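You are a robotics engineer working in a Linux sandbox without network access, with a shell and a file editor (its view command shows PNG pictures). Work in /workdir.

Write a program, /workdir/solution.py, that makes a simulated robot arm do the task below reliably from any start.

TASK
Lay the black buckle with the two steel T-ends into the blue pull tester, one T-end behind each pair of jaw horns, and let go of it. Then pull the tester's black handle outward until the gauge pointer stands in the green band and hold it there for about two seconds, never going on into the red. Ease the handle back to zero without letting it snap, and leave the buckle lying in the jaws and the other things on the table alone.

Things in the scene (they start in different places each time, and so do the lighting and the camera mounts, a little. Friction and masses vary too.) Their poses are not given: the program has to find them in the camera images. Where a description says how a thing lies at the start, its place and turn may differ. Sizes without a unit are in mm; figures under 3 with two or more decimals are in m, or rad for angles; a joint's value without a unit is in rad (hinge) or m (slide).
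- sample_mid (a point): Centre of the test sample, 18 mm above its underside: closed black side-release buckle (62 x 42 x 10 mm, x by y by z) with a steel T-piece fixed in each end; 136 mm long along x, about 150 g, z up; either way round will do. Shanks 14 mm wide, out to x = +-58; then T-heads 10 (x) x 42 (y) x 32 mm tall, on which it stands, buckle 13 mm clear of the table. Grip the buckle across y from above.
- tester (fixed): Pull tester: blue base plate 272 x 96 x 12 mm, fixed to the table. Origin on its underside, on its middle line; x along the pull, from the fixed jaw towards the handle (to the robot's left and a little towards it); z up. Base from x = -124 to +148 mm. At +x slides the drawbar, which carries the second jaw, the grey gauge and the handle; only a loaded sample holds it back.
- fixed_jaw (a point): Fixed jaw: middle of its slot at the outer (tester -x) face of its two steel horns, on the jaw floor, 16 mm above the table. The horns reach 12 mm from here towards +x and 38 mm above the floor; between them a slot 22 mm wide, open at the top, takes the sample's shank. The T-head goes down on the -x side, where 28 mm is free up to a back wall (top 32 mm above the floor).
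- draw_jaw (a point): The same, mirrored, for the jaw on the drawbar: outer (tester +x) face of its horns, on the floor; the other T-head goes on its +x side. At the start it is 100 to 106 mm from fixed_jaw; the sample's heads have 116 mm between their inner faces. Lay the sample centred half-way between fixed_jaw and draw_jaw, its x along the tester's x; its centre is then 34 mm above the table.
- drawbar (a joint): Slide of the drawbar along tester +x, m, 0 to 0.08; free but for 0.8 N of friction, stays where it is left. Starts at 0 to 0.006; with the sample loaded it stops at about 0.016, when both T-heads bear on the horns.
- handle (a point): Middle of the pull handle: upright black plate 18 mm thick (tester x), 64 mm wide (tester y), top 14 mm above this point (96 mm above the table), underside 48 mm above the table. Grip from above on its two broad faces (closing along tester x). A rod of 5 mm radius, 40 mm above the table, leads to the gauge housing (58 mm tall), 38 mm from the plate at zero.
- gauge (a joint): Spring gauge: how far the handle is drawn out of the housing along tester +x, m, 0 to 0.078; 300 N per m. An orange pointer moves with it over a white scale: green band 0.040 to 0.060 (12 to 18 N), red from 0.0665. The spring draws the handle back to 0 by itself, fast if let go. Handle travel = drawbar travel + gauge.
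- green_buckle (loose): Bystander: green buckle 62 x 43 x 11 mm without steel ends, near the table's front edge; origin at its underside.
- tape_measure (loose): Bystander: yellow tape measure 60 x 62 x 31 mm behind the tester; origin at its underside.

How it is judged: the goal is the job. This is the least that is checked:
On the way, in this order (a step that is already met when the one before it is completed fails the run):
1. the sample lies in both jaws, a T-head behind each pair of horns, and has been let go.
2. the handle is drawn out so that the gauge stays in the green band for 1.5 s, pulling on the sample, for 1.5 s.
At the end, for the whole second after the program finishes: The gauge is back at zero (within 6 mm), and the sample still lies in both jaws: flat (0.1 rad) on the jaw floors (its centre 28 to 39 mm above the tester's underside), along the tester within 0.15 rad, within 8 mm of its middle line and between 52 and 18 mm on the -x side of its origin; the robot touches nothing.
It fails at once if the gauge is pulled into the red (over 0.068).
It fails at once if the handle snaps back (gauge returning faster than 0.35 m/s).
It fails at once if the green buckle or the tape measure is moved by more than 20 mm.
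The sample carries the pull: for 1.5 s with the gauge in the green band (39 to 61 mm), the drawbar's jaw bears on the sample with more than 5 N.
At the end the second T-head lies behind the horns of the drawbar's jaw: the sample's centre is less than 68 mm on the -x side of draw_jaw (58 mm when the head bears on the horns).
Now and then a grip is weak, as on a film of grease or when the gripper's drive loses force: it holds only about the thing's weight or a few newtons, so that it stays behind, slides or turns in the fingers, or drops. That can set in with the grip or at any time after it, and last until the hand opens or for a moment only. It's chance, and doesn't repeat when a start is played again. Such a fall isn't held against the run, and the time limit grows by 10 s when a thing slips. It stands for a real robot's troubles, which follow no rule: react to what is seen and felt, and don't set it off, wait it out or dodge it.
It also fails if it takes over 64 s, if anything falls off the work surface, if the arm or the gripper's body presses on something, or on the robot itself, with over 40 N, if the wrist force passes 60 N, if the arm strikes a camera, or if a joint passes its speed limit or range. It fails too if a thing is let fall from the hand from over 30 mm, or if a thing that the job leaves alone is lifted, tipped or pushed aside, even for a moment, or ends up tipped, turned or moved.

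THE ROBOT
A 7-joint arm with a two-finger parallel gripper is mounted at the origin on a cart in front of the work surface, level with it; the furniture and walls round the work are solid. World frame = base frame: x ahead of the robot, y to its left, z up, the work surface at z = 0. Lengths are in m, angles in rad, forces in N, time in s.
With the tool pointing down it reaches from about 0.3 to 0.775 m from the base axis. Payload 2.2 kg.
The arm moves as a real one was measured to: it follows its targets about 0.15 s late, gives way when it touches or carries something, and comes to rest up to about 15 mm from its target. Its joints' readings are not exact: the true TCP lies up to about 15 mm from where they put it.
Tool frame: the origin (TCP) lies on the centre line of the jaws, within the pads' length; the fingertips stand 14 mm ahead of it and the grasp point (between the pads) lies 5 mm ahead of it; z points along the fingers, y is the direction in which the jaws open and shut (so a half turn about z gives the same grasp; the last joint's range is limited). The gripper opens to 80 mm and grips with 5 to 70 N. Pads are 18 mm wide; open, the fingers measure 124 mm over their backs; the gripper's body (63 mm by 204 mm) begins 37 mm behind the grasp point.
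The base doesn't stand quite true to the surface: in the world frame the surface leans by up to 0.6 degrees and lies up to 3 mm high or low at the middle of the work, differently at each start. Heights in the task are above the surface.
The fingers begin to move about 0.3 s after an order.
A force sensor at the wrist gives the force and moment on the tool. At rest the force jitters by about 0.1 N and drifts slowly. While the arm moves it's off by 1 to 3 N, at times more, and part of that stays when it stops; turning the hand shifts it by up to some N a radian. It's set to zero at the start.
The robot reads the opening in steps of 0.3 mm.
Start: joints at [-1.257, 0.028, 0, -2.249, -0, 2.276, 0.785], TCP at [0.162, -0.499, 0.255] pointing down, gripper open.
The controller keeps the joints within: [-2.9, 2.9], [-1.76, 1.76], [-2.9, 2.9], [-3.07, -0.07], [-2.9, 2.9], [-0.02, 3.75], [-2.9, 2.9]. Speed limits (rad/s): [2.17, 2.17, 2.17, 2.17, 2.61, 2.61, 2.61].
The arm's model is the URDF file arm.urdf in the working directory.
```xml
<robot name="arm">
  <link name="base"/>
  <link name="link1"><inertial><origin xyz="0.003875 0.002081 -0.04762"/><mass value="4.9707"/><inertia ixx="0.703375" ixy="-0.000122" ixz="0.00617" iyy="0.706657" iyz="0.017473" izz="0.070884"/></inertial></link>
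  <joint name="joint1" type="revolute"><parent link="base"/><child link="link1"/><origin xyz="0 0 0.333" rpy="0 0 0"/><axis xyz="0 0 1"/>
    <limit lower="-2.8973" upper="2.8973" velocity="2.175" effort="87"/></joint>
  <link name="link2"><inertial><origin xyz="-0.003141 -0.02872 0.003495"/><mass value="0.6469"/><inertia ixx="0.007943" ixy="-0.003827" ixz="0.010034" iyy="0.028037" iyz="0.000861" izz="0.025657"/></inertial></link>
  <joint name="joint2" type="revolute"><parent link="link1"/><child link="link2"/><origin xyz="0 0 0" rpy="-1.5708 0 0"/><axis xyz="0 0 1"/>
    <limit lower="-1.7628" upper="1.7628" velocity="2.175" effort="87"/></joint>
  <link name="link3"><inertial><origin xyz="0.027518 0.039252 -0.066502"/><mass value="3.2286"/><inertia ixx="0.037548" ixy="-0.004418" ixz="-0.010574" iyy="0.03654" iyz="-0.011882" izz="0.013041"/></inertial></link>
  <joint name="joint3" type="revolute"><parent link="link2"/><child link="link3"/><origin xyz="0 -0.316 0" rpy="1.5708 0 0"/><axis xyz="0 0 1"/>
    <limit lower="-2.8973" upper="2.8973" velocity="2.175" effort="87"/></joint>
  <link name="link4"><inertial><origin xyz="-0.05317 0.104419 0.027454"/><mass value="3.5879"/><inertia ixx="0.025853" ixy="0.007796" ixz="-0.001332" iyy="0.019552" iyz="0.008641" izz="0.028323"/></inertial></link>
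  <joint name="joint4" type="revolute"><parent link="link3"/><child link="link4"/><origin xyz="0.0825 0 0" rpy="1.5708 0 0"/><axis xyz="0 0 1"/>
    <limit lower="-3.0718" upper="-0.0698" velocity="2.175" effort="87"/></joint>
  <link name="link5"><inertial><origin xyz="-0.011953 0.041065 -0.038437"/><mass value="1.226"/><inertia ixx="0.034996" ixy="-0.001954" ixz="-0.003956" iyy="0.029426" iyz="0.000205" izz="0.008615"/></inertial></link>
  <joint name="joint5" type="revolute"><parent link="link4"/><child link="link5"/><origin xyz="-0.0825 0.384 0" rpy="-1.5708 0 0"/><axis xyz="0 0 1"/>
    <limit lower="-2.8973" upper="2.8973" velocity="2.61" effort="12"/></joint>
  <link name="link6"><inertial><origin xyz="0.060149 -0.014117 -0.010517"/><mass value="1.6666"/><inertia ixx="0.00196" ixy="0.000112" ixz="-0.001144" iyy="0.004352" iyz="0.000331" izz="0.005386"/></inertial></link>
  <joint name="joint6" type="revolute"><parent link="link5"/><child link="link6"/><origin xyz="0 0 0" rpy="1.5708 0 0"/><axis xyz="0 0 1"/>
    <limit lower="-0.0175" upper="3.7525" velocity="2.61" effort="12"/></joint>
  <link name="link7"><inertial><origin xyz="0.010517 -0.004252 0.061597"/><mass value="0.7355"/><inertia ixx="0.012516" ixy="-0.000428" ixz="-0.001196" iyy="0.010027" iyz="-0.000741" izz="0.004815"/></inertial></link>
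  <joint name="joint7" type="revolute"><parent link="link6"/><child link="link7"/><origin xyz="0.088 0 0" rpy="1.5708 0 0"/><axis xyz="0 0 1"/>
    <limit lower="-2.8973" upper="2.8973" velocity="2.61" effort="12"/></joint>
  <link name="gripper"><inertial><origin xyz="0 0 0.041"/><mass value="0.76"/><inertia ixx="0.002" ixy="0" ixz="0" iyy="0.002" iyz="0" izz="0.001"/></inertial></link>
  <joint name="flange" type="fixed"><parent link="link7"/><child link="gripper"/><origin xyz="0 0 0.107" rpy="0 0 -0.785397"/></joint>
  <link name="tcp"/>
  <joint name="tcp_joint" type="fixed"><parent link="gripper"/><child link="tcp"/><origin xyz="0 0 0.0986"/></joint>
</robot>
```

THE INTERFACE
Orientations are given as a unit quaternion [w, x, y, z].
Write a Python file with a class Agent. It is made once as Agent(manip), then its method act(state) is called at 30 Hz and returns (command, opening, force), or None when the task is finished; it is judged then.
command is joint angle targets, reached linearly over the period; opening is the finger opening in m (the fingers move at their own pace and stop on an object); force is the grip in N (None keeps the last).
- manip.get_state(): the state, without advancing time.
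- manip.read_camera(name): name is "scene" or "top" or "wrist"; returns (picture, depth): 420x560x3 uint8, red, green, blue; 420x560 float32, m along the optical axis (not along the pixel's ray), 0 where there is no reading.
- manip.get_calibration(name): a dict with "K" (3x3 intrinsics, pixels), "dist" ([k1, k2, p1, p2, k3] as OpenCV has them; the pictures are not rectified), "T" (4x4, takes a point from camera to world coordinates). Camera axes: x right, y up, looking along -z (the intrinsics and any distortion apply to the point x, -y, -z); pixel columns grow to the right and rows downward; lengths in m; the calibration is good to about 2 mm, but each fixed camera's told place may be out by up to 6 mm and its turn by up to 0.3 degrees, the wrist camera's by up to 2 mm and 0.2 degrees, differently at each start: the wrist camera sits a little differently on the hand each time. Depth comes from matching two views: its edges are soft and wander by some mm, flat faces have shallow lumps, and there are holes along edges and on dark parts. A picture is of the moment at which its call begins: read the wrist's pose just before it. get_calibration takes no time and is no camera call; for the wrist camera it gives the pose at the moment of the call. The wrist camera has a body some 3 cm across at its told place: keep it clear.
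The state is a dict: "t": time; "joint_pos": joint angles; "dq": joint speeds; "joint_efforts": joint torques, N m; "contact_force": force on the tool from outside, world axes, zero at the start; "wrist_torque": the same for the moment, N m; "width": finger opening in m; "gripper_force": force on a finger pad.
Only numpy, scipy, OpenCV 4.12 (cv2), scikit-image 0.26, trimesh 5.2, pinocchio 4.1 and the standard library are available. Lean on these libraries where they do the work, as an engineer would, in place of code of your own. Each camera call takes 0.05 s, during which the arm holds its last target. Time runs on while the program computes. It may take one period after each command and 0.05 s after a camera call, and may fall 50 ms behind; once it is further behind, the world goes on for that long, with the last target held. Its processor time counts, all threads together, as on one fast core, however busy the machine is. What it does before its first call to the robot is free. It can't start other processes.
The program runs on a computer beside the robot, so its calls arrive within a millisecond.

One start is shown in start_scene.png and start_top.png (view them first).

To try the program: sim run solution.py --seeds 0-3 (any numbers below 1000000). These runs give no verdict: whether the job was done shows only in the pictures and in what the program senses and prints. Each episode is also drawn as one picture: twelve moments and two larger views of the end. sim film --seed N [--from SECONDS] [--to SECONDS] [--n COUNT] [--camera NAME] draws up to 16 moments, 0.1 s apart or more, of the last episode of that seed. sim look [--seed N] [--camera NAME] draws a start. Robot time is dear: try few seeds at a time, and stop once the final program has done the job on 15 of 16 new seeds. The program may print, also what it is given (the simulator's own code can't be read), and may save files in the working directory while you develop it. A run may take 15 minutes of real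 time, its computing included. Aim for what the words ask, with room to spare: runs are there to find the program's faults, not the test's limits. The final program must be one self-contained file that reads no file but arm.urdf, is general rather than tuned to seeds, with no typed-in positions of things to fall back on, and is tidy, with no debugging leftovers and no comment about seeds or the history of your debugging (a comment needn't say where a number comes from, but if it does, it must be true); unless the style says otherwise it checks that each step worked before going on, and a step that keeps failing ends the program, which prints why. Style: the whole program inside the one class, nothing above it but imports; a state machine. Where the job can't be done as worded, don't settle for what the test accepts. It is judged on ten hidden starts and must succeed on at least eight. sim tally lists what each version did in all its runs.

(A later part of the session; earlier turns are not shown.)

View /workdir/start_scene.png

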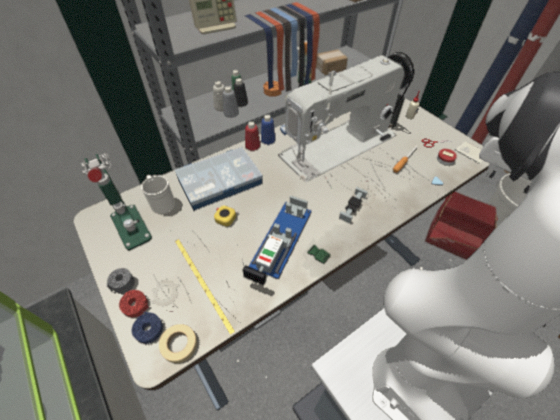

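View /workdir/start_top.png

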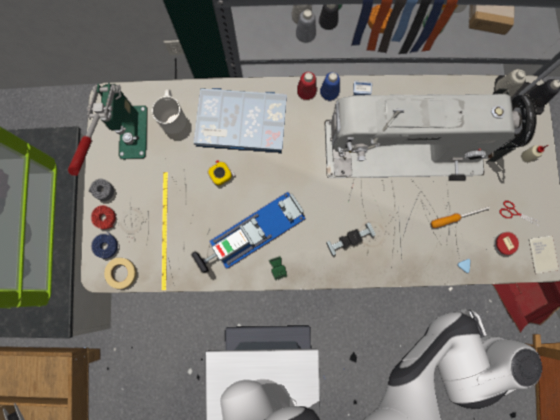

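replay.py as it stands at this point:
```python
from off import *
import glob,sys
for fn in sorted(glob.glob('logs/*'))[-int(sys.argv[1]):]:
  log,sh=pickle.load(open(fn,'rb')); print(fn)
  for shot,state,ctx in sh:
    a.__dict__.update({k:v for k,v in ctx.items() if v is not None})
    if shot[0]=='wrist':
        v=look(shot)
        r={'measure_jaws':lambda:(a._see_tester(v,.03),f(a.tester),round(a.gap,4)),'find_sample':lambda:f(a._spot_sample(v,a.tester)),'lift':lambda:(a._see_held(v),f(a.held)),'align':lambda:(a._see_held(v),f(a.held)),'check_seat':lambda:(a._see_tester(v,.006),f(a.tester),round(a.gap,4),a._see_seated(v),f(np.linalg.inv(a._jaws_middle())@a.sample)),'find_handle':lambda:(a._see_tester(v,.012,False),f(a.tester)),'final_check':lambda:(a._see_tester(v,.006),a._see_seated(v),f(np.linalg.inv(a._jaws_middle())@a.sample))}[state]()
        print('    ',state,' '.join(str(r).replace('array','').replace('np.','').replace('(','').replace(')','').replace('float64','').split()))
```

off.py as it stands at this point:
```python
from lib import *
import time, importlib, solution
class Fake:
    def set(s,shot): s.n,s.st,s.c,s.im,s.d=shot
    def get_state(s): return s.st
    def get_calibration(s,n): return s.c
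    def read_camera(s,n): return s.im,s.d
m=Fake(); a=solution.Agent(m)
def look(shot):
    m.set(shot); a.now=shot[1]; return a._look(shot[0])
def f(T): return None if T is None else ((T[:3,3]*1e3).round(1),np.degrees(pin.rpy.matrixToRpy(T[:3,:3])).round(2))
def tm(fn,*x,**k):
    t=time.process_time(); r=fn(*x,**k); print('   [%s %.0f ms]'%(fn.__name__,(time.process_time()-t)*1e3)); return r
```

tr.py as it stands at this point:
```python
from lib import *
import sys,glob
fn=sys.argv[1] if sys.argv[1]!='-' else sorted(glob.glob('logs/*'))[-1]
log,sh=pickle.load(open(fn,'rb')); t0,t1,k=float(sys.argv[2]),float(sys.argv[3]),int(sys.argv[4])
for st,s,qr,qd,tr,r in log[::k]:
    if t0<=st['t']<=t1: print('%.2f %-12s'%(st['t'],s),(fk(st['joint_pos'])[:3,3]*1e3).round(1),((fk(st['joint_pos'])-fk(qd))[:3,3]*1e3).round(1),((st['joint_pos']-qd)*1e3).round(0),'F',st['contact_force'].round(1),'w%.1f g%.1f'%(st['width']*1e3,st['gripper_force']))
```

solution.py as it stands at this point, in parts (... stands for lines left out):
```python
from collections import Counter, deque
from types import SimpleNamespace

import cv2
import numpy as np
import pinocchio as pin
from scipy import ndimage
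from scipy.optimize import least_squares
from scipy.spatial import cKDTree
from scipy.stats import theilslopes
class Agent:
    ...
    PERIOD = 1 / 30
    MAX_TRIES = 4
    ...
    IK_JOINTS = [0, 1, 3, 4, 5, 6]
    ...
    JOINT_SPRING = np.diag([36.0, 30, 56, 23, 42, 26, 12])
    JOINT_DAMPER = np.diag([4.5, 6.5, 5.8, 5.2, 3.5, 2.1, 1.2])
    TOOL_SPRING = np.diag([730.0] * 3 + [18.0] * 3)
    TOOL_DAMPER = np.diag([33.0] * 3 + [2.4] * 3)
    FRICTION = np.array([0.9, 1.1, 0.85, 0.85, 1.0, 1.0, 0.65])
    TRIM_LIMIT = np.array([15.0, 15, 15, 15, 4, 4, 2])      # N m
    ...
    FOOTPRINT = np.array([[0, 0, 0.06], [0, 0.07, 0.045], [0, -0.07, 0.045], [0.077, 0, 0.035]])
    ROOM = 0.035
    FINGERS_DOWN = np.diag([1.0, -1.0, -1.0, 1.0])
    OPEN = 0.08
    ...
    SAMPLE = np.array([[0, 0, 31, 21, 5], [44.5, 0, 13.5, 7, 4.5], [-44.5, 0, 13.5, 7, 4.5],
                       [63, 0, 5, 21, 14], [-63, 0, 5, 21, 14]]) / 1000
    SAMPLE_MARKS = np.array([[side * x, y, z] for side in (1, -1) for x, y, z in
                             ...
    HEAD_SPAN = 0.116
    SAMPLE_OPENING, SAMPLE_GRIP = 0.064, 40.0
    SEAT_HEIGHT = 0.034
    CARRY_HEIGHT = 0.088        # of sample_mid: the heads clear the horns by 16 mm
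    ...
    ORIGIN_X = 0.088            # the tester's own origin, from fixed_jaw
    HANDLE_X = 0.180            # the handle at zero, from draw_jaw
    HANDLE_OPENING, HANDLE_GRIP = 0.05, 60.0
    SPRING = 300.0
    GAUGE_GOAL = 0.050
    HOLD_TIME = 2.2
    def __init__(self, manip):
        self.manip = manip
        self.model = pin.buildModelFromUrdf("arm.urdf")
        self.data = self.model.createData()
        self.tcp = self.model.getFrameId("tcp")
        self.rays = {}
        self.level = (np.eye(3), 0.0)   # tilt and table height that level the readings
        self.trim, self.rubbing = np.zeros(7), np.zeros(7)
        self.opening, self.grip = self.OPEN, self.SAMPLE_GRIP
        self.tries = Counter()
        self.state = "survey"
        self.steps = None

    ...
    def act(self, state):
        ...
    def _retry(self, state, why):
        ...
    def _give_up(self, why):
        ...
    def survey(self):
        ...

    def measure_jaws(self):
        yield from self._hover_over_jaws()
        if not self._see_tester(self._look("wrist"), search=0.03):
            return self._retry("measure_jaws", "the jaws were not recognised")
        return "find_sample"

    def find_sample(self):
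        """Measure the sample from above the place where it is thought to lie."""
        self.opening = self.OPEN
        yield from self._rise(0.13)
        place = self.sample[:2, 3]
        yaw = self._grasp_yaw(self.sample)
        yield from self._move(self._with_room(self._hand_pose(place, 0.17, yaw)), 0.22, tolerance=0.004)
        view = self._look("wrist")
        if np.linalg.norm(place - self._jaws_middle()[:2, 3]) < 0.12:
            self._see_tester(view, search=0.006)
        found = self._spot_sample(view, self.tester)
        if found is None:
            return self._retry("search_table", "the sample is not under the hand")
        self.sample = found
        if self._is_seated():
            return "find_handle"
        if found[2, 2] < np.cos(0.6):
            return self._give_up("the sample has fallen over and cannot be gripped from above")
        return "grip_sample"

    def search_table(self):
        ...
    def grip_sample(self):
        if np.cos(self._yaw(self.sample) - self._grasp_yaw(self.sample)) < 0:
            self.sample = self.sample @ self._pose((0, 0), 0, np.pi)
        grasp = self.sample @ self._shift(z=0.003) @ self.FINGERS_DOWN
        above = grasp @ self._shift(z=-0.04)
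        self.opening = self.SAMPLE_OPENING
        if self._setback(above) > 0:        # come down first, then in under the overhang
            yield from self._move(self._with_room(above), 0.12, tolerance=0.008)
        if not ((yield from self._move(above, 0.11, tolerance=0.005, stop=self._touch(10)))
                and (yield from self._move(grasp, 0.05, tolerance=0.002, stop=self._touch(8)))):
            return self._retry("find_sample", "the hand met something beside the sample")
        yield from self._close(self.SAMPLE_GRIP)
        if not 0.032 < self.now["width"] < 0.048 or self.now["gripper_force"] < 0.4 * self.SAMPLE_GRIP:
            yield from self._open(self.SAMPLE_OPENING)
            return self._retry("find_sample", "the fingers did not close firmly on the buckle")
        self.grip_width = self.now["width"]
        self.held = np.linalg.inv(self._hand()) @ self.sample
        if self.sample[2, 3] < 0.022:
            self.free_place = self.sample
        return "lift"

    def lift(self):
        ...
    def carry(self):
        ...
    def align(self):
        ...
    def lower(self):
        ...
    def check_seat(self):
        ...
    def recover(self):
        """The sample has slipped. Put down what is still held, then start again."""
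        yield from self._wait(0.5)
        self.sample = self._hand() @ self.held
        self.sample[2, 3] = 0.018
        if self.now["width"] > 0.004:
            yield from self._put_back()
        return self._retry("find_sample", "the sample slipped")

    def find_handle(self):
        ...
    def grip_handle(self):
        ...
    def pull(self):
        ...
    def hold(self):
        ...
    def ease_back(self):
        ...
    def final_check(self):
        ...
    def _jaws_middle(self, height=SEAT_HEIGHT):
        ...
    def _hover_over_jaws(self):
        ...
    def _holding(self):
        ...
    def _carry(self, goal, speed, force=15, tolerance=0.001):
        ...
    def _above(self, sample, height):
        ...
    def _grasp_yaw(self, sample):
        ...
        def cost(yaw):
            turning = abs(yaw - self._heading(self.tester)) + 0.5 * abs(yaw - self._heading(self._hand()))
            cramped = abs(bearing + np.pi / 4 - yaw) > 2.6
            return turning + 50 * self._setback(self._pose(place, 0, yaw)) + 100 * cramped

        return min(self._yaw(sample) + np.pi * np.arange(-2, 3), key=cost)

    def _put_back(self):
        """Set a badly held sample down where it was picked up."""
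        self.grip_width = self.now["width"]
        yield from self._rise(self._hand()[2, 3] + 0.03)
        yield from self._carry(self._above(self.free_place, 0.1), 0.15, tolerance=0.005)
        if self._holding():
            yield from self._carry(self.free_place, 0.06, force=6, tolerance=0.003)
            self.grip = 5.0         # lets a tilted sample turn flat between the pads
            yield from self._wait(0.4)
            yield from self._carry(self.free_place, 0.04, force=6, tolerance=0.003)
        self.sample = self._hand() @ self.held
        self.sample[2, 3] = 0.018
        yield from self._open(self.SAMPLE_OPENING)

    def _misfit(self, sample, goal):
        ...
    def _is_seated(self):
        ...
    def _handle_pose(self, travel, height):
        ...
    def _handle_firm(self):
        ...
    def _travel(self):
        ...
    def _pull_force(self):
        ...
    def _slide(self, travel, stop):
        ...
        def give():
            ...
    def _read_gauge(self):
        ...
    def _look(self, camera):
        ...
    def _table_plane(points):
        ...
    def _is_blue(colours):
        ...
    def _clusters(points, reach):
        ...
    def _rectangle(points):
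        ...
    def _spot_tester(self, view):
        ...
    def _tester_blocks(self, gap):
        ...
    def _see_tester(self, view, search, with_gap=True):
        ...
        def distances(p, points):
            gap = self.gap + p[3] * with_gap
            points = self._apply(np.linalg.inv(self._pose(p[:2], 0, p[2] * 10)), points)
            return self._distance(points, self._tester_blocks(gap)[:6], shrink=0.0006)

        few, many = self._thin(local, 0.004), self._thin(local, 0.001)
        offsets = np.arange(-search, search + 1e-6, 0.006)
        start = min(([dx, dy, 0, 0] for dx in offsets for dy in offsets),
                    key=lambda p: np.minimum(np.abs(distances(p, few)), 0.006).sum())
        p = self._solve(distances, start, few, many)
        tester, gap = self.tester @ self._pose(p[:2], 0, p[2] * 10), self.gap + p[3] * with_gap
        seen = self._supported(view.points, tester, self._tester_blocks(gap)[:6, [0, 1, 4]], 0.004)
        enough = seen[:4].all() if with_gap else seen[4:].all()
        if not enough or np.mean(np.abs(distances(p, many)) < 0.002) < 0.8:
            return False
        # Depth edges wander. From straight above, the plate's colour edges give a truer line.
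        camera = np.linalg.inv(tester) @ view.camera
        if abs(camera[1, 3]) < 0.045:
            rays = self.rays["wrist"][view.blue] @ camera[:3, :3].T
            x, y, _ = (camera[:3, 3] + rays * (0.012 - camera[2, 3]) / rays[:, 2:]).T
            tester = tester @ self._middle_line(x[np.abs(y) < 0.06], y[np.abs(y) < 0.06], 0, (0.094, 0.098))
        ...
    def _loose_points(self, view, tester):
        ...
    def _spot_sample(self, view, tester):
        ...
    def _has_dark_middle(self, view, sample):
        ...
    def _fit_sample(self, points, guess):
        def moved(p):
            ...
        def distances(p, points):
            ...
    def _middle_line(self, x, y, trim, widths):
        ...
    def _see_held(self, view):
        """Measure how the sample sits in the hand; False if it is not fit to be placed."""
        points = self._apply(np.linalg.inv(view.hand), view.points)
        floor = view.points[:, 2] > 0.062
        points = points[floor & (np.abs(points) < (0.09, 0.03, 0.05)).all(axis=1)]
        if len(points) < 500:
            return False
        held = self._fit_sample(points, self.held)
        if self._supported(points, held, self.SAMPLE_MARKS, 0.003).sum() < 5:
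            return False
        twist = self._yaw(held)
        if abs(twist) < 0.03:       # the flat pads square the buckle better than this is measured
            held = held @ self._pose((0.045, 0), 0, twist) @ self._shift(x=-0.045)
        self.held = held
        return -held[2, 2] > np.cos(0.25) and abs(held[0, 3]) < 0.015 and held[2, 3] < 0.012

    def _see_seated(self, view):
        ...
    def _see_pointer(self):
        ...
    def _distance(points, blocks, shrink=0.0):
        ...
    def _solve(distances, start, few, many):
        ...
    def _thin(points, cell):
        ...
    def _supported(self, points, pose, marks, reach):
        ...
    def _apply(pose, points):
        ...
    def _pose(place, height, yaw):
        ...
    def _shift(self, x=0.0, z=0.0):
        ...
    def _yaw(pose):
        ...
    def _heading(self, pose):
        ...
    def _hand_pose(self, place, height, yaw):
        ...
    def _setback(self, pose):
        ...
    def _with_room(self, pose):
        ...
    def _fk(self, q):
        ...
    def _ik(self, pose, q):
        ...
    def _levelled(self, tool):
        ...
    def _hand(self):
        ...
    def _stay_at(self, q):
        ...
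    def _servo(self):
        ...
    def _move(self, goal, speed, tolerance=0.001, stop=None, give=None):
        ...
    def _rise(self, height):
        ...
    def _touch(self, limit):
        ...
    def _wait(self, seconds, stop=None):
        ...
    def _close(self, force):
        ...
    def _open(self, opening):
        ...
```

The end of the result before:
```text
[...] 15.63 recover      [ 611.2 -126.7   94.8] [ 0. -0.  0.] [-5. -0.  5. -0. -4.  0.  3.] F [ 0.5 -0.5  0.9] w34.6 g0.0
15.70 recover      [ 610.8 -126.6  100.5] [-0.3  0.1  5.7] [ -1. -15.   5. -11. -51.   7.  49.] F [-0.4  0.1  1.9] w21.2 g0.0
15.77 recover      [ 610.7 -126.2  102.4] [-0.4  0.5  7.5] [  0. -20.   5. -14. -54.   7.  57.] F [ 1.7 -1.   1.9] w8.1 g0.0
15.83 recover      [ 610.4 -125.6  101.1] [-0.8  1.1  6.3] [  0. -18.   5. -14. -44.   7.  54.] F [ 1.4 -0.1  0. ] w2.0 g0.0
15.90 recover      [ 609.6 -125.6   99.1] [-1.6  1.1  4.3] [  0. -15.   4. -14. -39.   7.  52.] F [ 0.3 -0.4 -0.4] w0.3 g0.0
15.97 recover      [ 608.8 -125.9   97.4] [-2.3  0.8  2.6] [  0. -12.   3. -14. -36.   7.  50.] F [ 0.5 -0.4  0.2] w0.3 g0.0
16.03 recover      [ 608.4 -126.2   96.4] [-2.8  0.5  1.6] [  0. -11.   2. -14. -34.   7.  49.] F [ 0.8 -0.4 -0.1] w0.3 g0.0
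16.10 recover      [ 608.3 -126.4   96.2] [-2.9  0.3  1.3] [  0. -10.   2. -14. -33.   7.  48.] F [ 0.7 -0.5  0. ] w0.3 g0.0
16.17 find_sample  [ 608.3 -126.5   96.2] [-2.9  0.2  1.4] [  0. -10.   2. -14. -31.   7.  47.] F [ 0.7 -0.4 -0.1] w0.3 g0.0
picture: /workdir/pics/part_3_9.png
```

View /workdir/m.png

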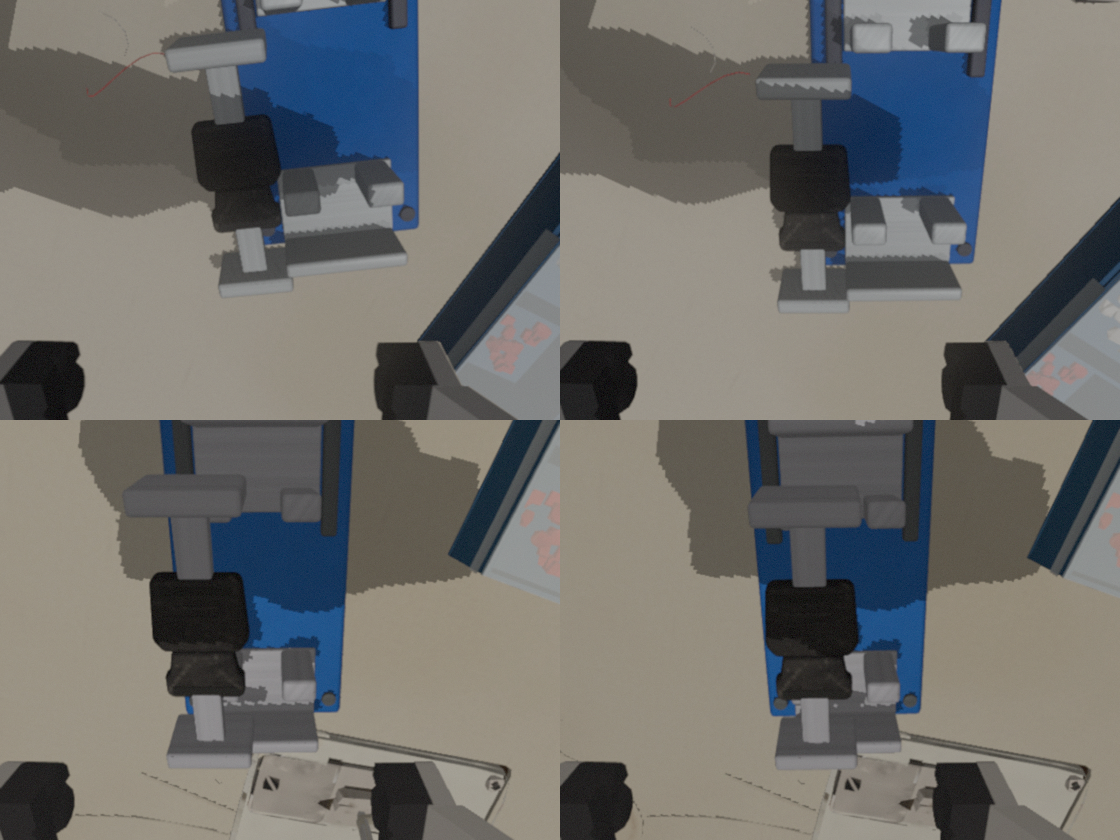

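```bash
cd /workdir; python3 - <<'E'
s=open('solution.py').read()
def rep(a,b):
    global s
    assert s.count(a)==1,a
    s=s.replace(a,b)
def between(a,b,new):
    global s
    i=s.index(a); j=s.index(b,i); s=s[:i]+new+s[j:]
rep("(0.094, 0.098)","(0.092, 0.097)")
rep("from collections import Counter, deque\n","from collections import Counter, deque\nfrom itertools import product\n")
rep('''        self.tries = Counter()
''','''        self.tries = Counter()
        self.blocked_grasps = set()
''')
rep('''        return "grip_sample"
''','''        if np.cos(self._yaw(found) - self._grasp_yaw(found)) < 0:
            self.sample = found @ self._pose((0, 0), 0, np.pi)
        self.grasp = self._choose_grasp(view)
        return "grip_sample"
''')
between("        if np.cos(self._yaw(self.sample) - self._grasp_yaw(self.sample))","        if self._setback(above)",'''        along, up, self.opening = self.grasp
        grasp = self.sample @ self._shift(along, up) @ self.FINGERS_DOWN
        above = grasp @ self._shift(z=-0.04)
''')
rep('''            return self._retry("find_sample", "the hand met something beside the sample")
''','''            self.blocked_grasps.add(self.grasp)
            return self._retry("find_sample", "the hand met something beside the sample")
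''')
rep("if not 0.032 < self.now","if not 0.028 < self.now")
rep('''    def _put_back(self):''','''    def _choose_grasp(self, view):
        """TCP along and above sample_mid, and opening, that keep the hand off the things around."""
        points = self._apply(np.linalg.inv(self.sample), self._thin(view.points, 0.002))
        x, y, z = points[(self._distance(points, self.SAMPLE) > 0.003) & (points[:, 2] > -0.014)].T

        def cost(grasp):
            along, up, opening = grasp
            fingers = (np.abs(x - along) < 0.014) & (np.abs(y) < opening / 2 + 0.024) & (z > up - 0.016)
            body = (np.abs(x - along) < 0.035) & (np.abs(y) < 0.106) & (z > up + 0.029)
            liking = 400 * abs(along) + 1000 * up - 200 * opening
            return np.sum(fingers | body) + liking + 100 * (grasp in self.blocked_grasps)

        return min(product((0, 0.007, -0.007, 0.014, -0.014, 0.02, -0.02), (0.003, 0.007, 0.01),
                           (self.SAMPLE_OPENING, 0.052)), key=cost)

    def _put_back(self):''')
rep("and abs(held[0, 3]) < 0.015 and held[2, 3] < 0.012","and abs(held[0, 3]) < 0.024 and held[2, 3] < 0.013")
rep("(np.abs(points) < (0.09, 0.03, 0.05))","(np.abs(points) < (0.095, 0.03, 0.05))")
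rep('''        yield from self._wait(0.5)
        self.sample''','''        yield from self._wait(0.8, stop=lambda: self.now["width"] < 0.004)
        self.sample''')
open('solution.py','w').write(s)
E
OMP_NUM_THREADS=1 python3 replay.py 7 | grep -v "lift\|align\|find_sample"
OMP_NUM_THREADS=1 python3 - <<'E'
from off import *
import glob
for fn in sorted(glob.glob('logs/*'))[1:]:
    log,sh=pickle.load(open(fn,'rb')); o=[]
    for shot,state,ctx in [s for s in sh if s[1]=='find_sample']:
        a.__dict__.update({k:v for k,v in ctx.items() if v is not None}); v=look(shot); a.sample=a._spot_sample(v,a.tester); o.append(a._choose_grasp(v))
    print(fn,o)
E
for p in "9 0.19" "12 0.15" "13 0.22"; do set -- $p; (cat solution.py wrap.txt; sed "s/DIST/$2/" inject.txt) > dev_$1.py; sim run dev_$1.py --seeds $1; done
```

```text
logs/1799218154_1703.pkl
     measure_jaws True, [ 654.1, -151.4, 0. ], [ 0. , -0. , 105.96], 0.1058
     check_seat True, [ 653.7, -151.6, 0. ], [ 0. , -0. , 105.94], 0.1054, True_, [-0.4, 1.4, -0.1], [0.24, 0.05, 0.69]
     find_handle True, [ 654.1, -148.8, 0. ], [ 0. , -0. , 105.62]
     final_check True, True_, [ 0. , -0.6, -0. ], [ 0.4 , 0.17, -0.17]
logs/1799218154_1704.pkl
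     measure_jaws True, [638.6, -21.7, 0. ], [ 0. , -0. , 114.05], 0.1014
     check_seat True, [638.2, -21.6, 0. ], [ 0. , -0. , 114.06], 0.1015, True_, [ 0.6, -0.5, -0. ], [-0.09, 0.22, 0.01]
     find_handle True, [636.7, -20.5, 0. ], [ 0. , -0. , 113.46]
     final_check True, True_, [ 0.5, -2.9, -0. ], [ 0. , 0.23, -0.33]
logs/1799218154_1708.pkl
     measure_jaws True, [ 619.8, -149. , 0. ], [ 0. , -0. , 109.34], 0.1003
     check_seat True, [ 619.6, -149. , 0. ], [ 0. , -0. , 109.32], 0.1002, True_, [-0.8, -1.9, -0. ], [-0.28, 0.14, -0.18]
     find_handle True, [ 618.6, -148.2, 0. ], [ 0. , -0. , 108.8]
     final_check True, True_, [-0.5, -4. , -0.1], [ 0.19, 0.2 , -0.1 ]
logs/1799218155_1705.pkl
     measure_jaws True, [573.7, -5.9, 0. ], [ 0. , -0. , 118.75], 0.1014
     check_seat True, [573.7, -6.1, 0. ], [ 0. , -0. , 118.73], 0.1018, True_, [-0.6, 0. , 0. ], [0.08, 0.23, 1.45]
     find_handle True, [572.2, -3.5, 0. ], [ 0. , -0. , 118.32]
     final_check True, True_, [-0.9, -1.6, -0. ], [-0.1 , 0.25, -0.62]
logs/1799218399_1853.pkl
     measure_jaws True, [630.7, 11.6, 0. ], [ 0. , -0. , 118.53], 0.1021
logs/1799218437_1874.pkl
     measure_jaws True, [ 640. , -163.5, 0. ], [ 0. , -0. , 104.13], 0.1008
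     check_seat True, [ 639.8, -164. , 0. ], [ 0. , -0. , 104.12], 0.1011, True_, [ 0.5, -0.6, -0.2], [-0.08, -0.38, 0.2 ]
     find_handle True, [ 638.8, -160.1, 0. ], [ 0. , -0. , 103.71]
     final_check True, True_, [ 0.7, -2.6, -0.1], [ 0.3 , -0.39, -0.41]
logs/1799218504_1902.pkl
     measure_jaws True, [ 589.3, -114.1, 0. ], [ 0. , -0. , 101.44], 0.1038
     find_handle True, [ 585.8, -111.5, 0. ], [ 0. , -0. , 100.88]
     final_check True, True_, [ 0.5, -1.4, -0. ], [ 0.25, -0.36, -0.17]
logs/1799217600_1379.pkl [(0, 0.003, 0.064)]
logs/1799217764_1468.pkl [(0, 0.003, 0.064)]
logs/1799217764_1469.pkl [(0, 0.003, 0.064)]
logs/1799217764_1470.pkl [(0, 0.003, 0.064)]
logs/1799217764_1471.pkl [(0, 0.003, 0.064), (0, 0.003, 0.064)]
logs/1799217808_1503.pkl [(0, 0.003, 0.064)]
logs/1799217809_1506.pkl [(0, 0.003, 0.064)]
logs/1799218154_1703.pkl [(-0.014, 0.003, 0.064)]
logs/1799218154_1704.pkl [(0, 0.003, 0.064)]
logs/1799218154_1708.pkl [(0, 0.003, 0.064)]
logs/1799218155_1705.pkl [(0, 0.003, 0.064), (0, 0.003, 0.064)]
logs/1799218399_1853.pkl [(0, 0.003, 0.064), (0.02, 0.003, 0.064), (0.02, 0.003, 0.064), (0.02, 0.003, 0.064), (0.02, 0.003, 0.064)]
logs/1799218437_1874.pkl [(0, 0.003, 0.064), (0, 0.003, 0.064), (0, 0.003, 0.064)]
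logs/1799218504_1902.pkl [(0, 0.003, 0.064), (0, 0.003, 0.064)]
seed 9: ran (62.82 s, 0.23 s of it while the program computed)
  peaks (forces smoothed over 0.04 s; joint_speed as a share of its limit): {'wrist_N': 15.74, 'joint_speed': 0.65}
  printed:
    inject at 8.1667 0.18912543048975758
    9.2 s: the sample slipped; going on with find_sample
    26.0 s: the sample slipped; going on with find_sample
    30.5 s: the sample slipped; going on with find_sample
    34.8 s: the fingers did not close firmly on the buckle; going on with find_sample
    61.4 s: done, the sample was tested and lies in the jaws
    | survey@0.0 | measure_jaws@0.1 | find_sample@2.7 | grip_sample@3.9 | lift@6.7 held(True [0.2 1.2 2.3] [-0.2 -0.4  0. ] w42.3 mis268.6) | carry@7.5 | recover@8.6 | find_sample@9.2 | grip_sample@10.0 | lift@12.8 held(True [-21.1   1.    3.5] [-0.3 -0.6 -0. ] w42.3 mis58.3) | carry@13.4 held(True [-21.1  -0.4   3.6] [-0.4 -0.6  2. ] w42.3 mis3.0) | align@15.2 held(True [-21.1   1.    3.6] [-0.3 -0.6 -0. ] w42.3 mis4.1) held(True [-21.1  -0.2   3.6] [-0.4 -0.6  1.7] w42.3 mis7.5) held(True [-21.1   1.    3.5] [-0.3 -0.7 -0. ] w42.3 mis4.5) | recover@20.6 | find_sample@26.0 | grip_sample@27.2 | lift@29.9 | recover@30.4 | find_sample@30.5 | grip_sample@31.6 | find_sample@34.8 | grip_sample@36.1 | lift@38.9 held(True [0.5 1.2 2.7] [-0.1 -0.2  0. ] w42.3 mis265.5) | carry@39.6 held(True [0.5 1.2 2.7] [-0.1 -0.2  0. ] w42.3 mis1.1) | lower@41.3 | check_seat@43.6 seat(True [ 0.1 -0.3 -0. ] [-0.1 -0.3 -0.3] gap102.2) | find_handle@44.6 | grip_handle@46.9 | pull@49.2 gauge(45.3 kin48.6 F13.9) gauge(48.8 kin52.0 F15.1) | hold@53.7 gauge(49.3 kin52.8 F15.3) | ease_back@55.9 | final_check@60.6 seat(True [-0.6 -2.1 -0.1] [-0.1 -0.3 -0.4] gap115.9) | done@61.4
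    logs/1799218631_1981.pkl
seed 9 drawn, picture: /workdir/pics/film_18_9.png
1 run
seed 12: ran (38.55 s, 0.25 s of it while the program computed)
  peaks (forces smoothed over 0.04 s; joint_speed as a share of its limit): {'wrist_N': 15.53, 'joint_speed': 0.65}
  printed:
    inject at 8.325 0.14335514135745298
    9.3 s: the sample slipped; going on with find_sample
    37.1 s: done, the sample was tested and lies in the jaws
    | survey@0.0 | measure_jaws@0.1 | find_sample@2.5 | grip_sample@3.7 | lift@6.7 held(True [-2.5  0.5  3.6] [-0.3  1.  -0. ] w42.0 mis221.1) | carry@7.6 | recover@8.8 | find_sample@9.3 | grip_sample@10.7 | lift@13.7 held(True [6.3 0.6 8.5] [-0.2  1.1 -0. ] w42.3 mis116.5) | carry@14.5 held(True [6.4 0.5 8.6] [-0.2  1.1 -0. ] w42.3 mis2.8) | lower@16.6 | check_seat@19.9 seat(True [-0.8  3.1 -4. ] [ 0.1  0.3 -0.6] gap102.8) | find_handle@21.3 | grip_handle@23.5 | pull@25.8 gauge(46.7 kin48.6 F14.4) | hold@29.4 gauge(47.7 kin49.5 F14.6) | ease_back@31.7 | final_check@36.3 seat(True [-0.8  1.3 -4. ] [ 0.6  0.7 -0.2] gap116.3) | done@37.1
    logs/1799218718_2008.pkl
seed 12 drawn, picture: /workdir/pics/film_19_12.png
1 run
seed 13: ran (38.01 s, 0.07 s of it while the program computed)
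  peaks (forces smoothed over 0.04 s; joint_speed as a share of its limit): {'wrist_N': 14.94, 'joint_speed': 0.71}
  printed:
    inject at 8.4667 0.2139732441711973
    9.5 s: the sample slipped; going on with find_sample
    36.6 s: done, the sample was tested and lies in the jaws
    | survey@0.0 | measure_jaws@0.1 | find_sample@2.9 | grip_sample@4.2 | lift@6.9 held(True [1.2 1.3 3.3] [0.3 0.9 0. ] w42.3 mis298.1) | carry@7.7 | recover@8.9 | find_sample@9.5 | grip_sample@10.3 | lift@12.8 held(True [-6.4  1.  11.2] [-0.1  0.8 -0. ] w41.7 mis83.2) | carry@13.5 held(True [-6.4  1.1 11.2] [-0.1  0.8  0. ] w41.7 mis2.1) | lower@14.9 | check_seat@17.6 seat(True [-1.7  0.2 -0. ] [0.1 0.2 0.3] gap103.1) | find_handle@19.1 | grip_handle@21.4 | pull@23.9 gauge(48.0 kin48.5 F14.0) | hold@27.6 gauge(46.5 kin49.9 F14.5) | ease_back@29.9 | final_check@35.2 seat(True [ 1.  -1.6  0. ] [ 0.3  0.3 -0.5] gap112.4) | done@36.6
    logs/1799218767_2029.pkl
seed 13 drawn, picture: /workdir/pics/film_20_13.png
1 run
```

```bash
cd /workdir; OMP_NUM_THREADS=1 python3 - <<'E'
from off import *
ims=[]
for fn in ('logs/1799218718_2008.pkl','logs/1799218767_2029.pkl'):
    log,sh=pickle.load(open(fn,'rb')); k=[s for s in sh if s[1]=='find_sample'][:2]
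    for shot,state,ctx in k:
        a.__dict__.update({k:v for k,v in ctx.items() if v is not None}); v=look(shot); S=a._spot_sample(v,a.tester); a.sample=S;print(f(S),f(np.linalg.inv(a._jaws_middle())@S),a._choose_grasp(v)); ims.append(shot[3][...,::-1])
    ims.append(sh[-1][0][3][...,::-1])
cv2.imwrite('m.png',np.vstack([np.hstack(ims[:3]),np.hstack(ims[3:])]))
E
python3 tr.py logs/1799218767_2029.pkl 26 37 6; sim film --seed 12 --from 8.5 --to 9.3 --n 8 --camera wrist
```

View /workdir/m.png

View /workdir/pics/part_4_12.png

```text
(array([ 550.2, -269.1,   17.9]), array([  0.16,   0.1 , 126.97])) (array([-136.1,  126.8,  -16.1]), array([ 0.16,  0.1 , 22.25])) (0, 0.003, 0.064)
(array([ 529.6, -139.8,   14.1]), array([  0.07,   0.44, 111.8 ])) (array([ -5.7, 113.8, -19.9]), array([0.07, 0.44, 7.09])) (-0.007, 0.007, 0.064)
(array([ 520.9, -157. ,   17.9]), array([-0.2 ,  0.23, 67.35])) (array([-223.3,  175.7,  -16.1]), array([ -0.2 ,   0.23, -39.33])) (0, 0.003, 0.064)
(array([593.3,  25.9,  24.3]), array([  0.21,  -5.19, 102.72])) (array([-68.8,  53.9,  -9.7]), array([ 0.21, -5.19, -3.96])) (0.007, 0.01, 0.052)
26.05 pull         [543.9 381.8  93.4] [ 1.9 -6.3  0.1] [-4. -4. -5. -7. -2. -0. -7.] F [  1.5 -12.5  -0.5] w17.8 g60.2
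26.25 pull         [543.2 384.5  93.5] [ 1.7 -5.5  0.1] [-2. -4. -5. -6. -3. -1. -5.] F [  1.9 -13.   -0.2] w17.8 g60.2
26.45 pull         [542.7 386.   93.5] [ 1.3 -4.4  0.1] [-1. -3. -5. -5. -3. -1. -4.] F [  1.8 -13.4   0.2] w17.8 g60.2
26.65 pull         [542.4 387.   93.5] [ 1.  -3.5  0.1] [ 1. -2. -5. -3. -3. -1. -2.] F [  1.9 -13.9   0.2] w17.8 g60.2
26.85 pull         [542.2 387.7  93.5] [ 0.9 -2.8  0.1] [ 2. -2. -5. -2. -3. -2. -1.] F [  1.7 -13.8   0.2] w17.8 g60.2
27.05 pull         [542.1 388.2  93.5] [ 0.7 -2.3  0.1] [ 2. -1. -5. -2. -3. -2. -1.] F [  1.7 -14.1   0.5] w17.8 g60.2
27.25 pull         [542.  388.6  93.5] [ 0.6 -1.9  0.1] [ 3. -1. -5. -1. -3. -2.  0.] F [  2.1 -14.2   0.6] w17.8 g60.2
27.45 pull         [541.9 388.8  93.5] [ 0.5 -1.6  0.1] [ 3. -1. -5. -1. -3. -2.  0.] F [  2.  -14.4   0.6] w17.8 g60.2
27.65 hold         [541.8 389.   93.5] [ 0.5 -1.4  0.1] [ 4. -1. -5. -1. -3. -2.  1.] F [  2.1 -14.4   0.6] w17.8 g60.2
27.90 hold         [541.8 389.2  93.5] [ 0.4 -1.2  0.1] [ 4. -1. -5. -1. -3. -2.  1.] F [  1.9 -14.3   0.9] w17.8 g60.2
28.10 hold         [541.8 389.3  93.5] [ 0.4 -1.1  0.1] [ 4. -1. -5. -0. -3. -2.  1.] F [  1.9 -14.5   0.7] w17.8 g60.2
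28.30 hold         [541.7 389.4  93.5] [ 0.4 -1.   0.1] [ 4. -1. -5. -0. -3. -2.  1.] F [  1.8 -14.6   0.9] w17.8 g60.2
28.50 hold         [541.7 389.5  93.5] [ 0.3 -1.   0.1] [ 4. -1. -5. -0. -3. -2.  1.] F [  1.7 -14.5   0.9] w17.8 g60.2
28.70 hold         [541.7 389.7  93.5] [ 0.3 -0.8  0.1] [ 4. -0. -5.  0. -3. -2.  1.] F [  1.9 -14.8   0.9] w17.8 g60.2
28.90 hold         [541.6 389.9  93.5] [ 0.2 -0.6  0.1] [ 4. -0. -5.  0. -3. -2.  2.] F [  1.9 -14.8   1. ] w17.8 g60.2
29.10 hold         [541.6 390.   93.5] [ 0.2 -0.4  0.1] [ 4. -0. -5.  0. -3. -2.  2.] F [  2.2 -15.    0.8] w17.8 g60.2
29.30 hold         [541.5 390.1  93.5] [ 0.1 -0.3  0.1] [ 4. -0. -4.  1. -3. -2.  2.] F [  2.1 -14.9   0.8] w17.8 g60.2
29.50 hold         [541.5 390.2  93.5] [ 0.1 -0.2  0.1] [ 4. -0. -4.  1. -3. -2.  2.] F [  2.1 -14.9   0.8] w17.8 g60.2
29.70 hold         [541.5 390.3  93.5] [ 0.1 -0.2  0.1] [ 4.  0. -4.  1. -3. -2.  2.] F [  2.2 -14.9   0.9] w17.8 g60.2
29.95 ease_back    [541.4 390.3  93.5] [ 0.1 -0.1  0.1] [ 4.  0. -4.  1. -3. -2.  2.] F [  2.4 -14.8   0.9] w17.8 g60.2
30.15 ease_back    [541.4 390.3  93.5] [0.  0.  0.1] [ 4.  0. -4.  1. -3. -2.  2.] F [  2.4 -14.8   0.7] w17.8 g60.2
30.35 ease_back    [541.9 389.4  93.4] [0.  0.6 0. ] [ 1.  1.  0.  3. -3. -3.  4.] F [ -1.6 -15.    4.7] w17.8 g60.1
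30.55 ease_back    [543.1 385.   93.4] [ 0.6  0.1 -0.2] [-6.  3.  6.  6. -3. -6.  2.] F [  0.1 -13.4   2.5] w17.8 g60.0
30.75 ease_back    [544.3 380.7  93.3] [ 0.2  2.3 -0.3] [-3.  5.  6.  8. -3. -5.  4.] F [  0.6 -12.1   2.4] w17.8 g60.0
30.95 ease_back    [546.2 374.2  93.3] [-0.2  4.  -0.3] [-1.  6.  6.  9. -3. -3.  6.] F [ 0.1 -9.5  2. ] w17.8 g60.0
31.15 ease_back    [548.3 366.8  93.3] [-0.6  5.5 -0.3] [ 1.  6.  6. 10. -3. -1.  8.] F [ 0.4 -7.1  1.8] w17.8 g59.9
31.35 ease_back    [550.3 359.7  93.2] [-0.9  6.7 -0.4] [ 3.  7.  7. 10. -3.  1.  9.] F [-0.1 -4.6  1.8] w17.8 g59.9
31.55 ease_back    [552.  353.7  93.2] [-1.   7.2 -0.4] [ 3.  7.  7. 10.  0.  1.  7.] F [ 0.1 -2.9  0.8] w17.8 g59.9
31.75 ease_back    [553.3 349.5  93.2] [-0.9  6.9 -0.4] [3. 6. 7. 9. 2. 2. 5.] F [ 0.3 -1.6  0.7] w17.8 g60.0
31.95 ease_back    [554.  347.   93.1] [-0.7  5.9 -0.5] [1. 6. 7. 8. 3. 2. 3.] F [-0.1 -0.8  0.5] w17.8 g60.0
32.15 ease_back    [554.3 345.7  93.1] [-0.3  4.7 -0.5] [-1.  5.  7.  6.  3.  3.  2.] F [ 0.5 -0.4  0.3] w17.8 g60.0
32.35 ease_back    [554.6 344.8  93.1] [-0.1  3.8 -0.5] [-2.  4.  7.  5.  3.  3.  0.] F [ 0.5  0.5 -0.1] w17.8 g60.0
32.55 ease_back    [554.6 344.7  93.1] [-0.1  3.7 -0.5] [-2.  4.  7.  5.  3.  4.  0.] F [1.1 0.8 0. ] w17.8 g60.0
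32.75 ease_back    [554.8 344.1  93.1] [ 0.1  3.1 -0.5] [-3.  4.  7.  4.  3.  4. -0.] F [ 1.   0.9 -0.1] w17.8 g60.0
32.95 ease_back    [555.  343.2  93.1] [ 0.3  2.2 -0.5] [-5.  3.  7.  3.  3.  4. -2.] F [ 1.3  0.9 -0.2] w17.8 g60.0
33.15 ease_back    [555.1 342.9  93.1] [ 0.4  1.9 -0.5] [-5.  3.  7.  3.  3.  4. -2.] F [ 1.8  1.2 -0.7] w17.8 g60.0
33.35 ease_back    [555.2 342.6  93.1] [ 0.5  1.6 -0.5] [-5.  3.  6.  3.  3.  4. -2.] F [ 2.   1.  -0.9] w17.8 g60.0
33.55 ease_back    [555.3 342.   93.1] [ 0.7  1.  -0.5] [-5.  3.  6.  2.  3.  4. -3.] F [ 2.2  0.9 -1.2] w17.8 g60.0
33.75 ease_back    [554.9 340.6  93.4] [ 0.2 -0.4 -0.1] [-5. -1.  4. -2.  5.  4. -3.] F [ 0.6 -0.3 -0.2] w30.2 g0.0
33.95 ease_back    [554.4 340.   94.3] [-0.3 -1.   0.7] [-5. -4.  4. -6.  5.  4. -3.] F [ 0.6 -0.3  0.1] w48.4 g0.0
34.15 ease_back    [556.8 341.8 108.1] [ 2.2  1.2 -0.3] [-5.  2.  3. -1. 10. 17. -0.] F [ 2.1 -0.5  0.1] w50.1 g0.0
34.35 ease_back    [556.  341.1 129.9] [1.6 1.  0.7] [-4.  0.  2. -0. 12. 10.  3.] F [ 0.  -0.4  0.2] w50.1 g0.0
34.55 ease_back    [547.4 340.8 132.4] [0.3 0.7 0.6] [-3. -1.  2. -1. 12.  4.  1.] F [ 1.7 -0.1  0.1] w50.1 g0.0
34.75 ease_back    [514.3 342.7 142.7] [-0.6  2.6 -0.5] [ 1.  2.  1. -0. 13.  7.  1.] F [ 0.7 -0.4 -1.4] w50.1 g0.0
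34.95 ease_back    [469.1 341.5 159.4] [-2.1  1.4  0.7] [ 2. -5.  1. -7. 13.  7.  1.] F [-0.8 -1.3  1.4] w50.1 g0.0
35.15 ease_back    [438.7 340.  170.9] [-4.3 -0.1  2.1] [  2. -13.   1. -12.  14.   1.   2.] F [-0.7 -0.3  1. ] w50.1 g0.0
35.35 final_check  [434.  339.9 172.6] [-4.5 -0.1  2.2] [  2. -13.   1. -13.  13.  -0.   2.] F [ 0.6 -0.4  0.1] w50.1 g0.0
35.55 final_check  [437.3 336.7 175.9] [-1.2  1.8  1.2] [ 4. -4. -1. -4. 11.  6.  6.] F [-0.2  0.5 -0. ] w51.1 g0.0
35.75 final_check  [445.7 318.3 190.8] [ 1.5  2.9 -0.6] [ 3.  5. -2.  3. 10. 12.  7.] F [-0.6 -0.3  0.1] w68.9 g0.0
35.95 final_check  [470.5 284.8 217.3] [-0.8  0.7 -0.7] [ 4. -1. -3. -4.  9.  6.  6.] F [-1.6 -0.3 -1. ] w79.6 g0.0
36.15 final_check  [520.  250.6 246.5] [-2.6 -1.2  1.1] [ 2. -7. -4. -6.  7. -6.  4.] F [ 1.  -0.2  0.6] w80.0 g0.0
36.35 final_check  [569.5 228.9 265.1] [-1.6 -0.9  0.9] [ 2. -4. -4. -2.  6. -6.  2.] F [ 1.4 -0.9 -0.1] w80.0 g0.0
36.55 final_check  [590.1 222.1 270.3] [ 0.9 -0.6  0. ] [ 1.  1. -4.  2.  6.  1.  2.] F [ 1.7 -1.  -0.3] w80.0 g0.0
picture: /workdir/pics/part_4_12.png
```

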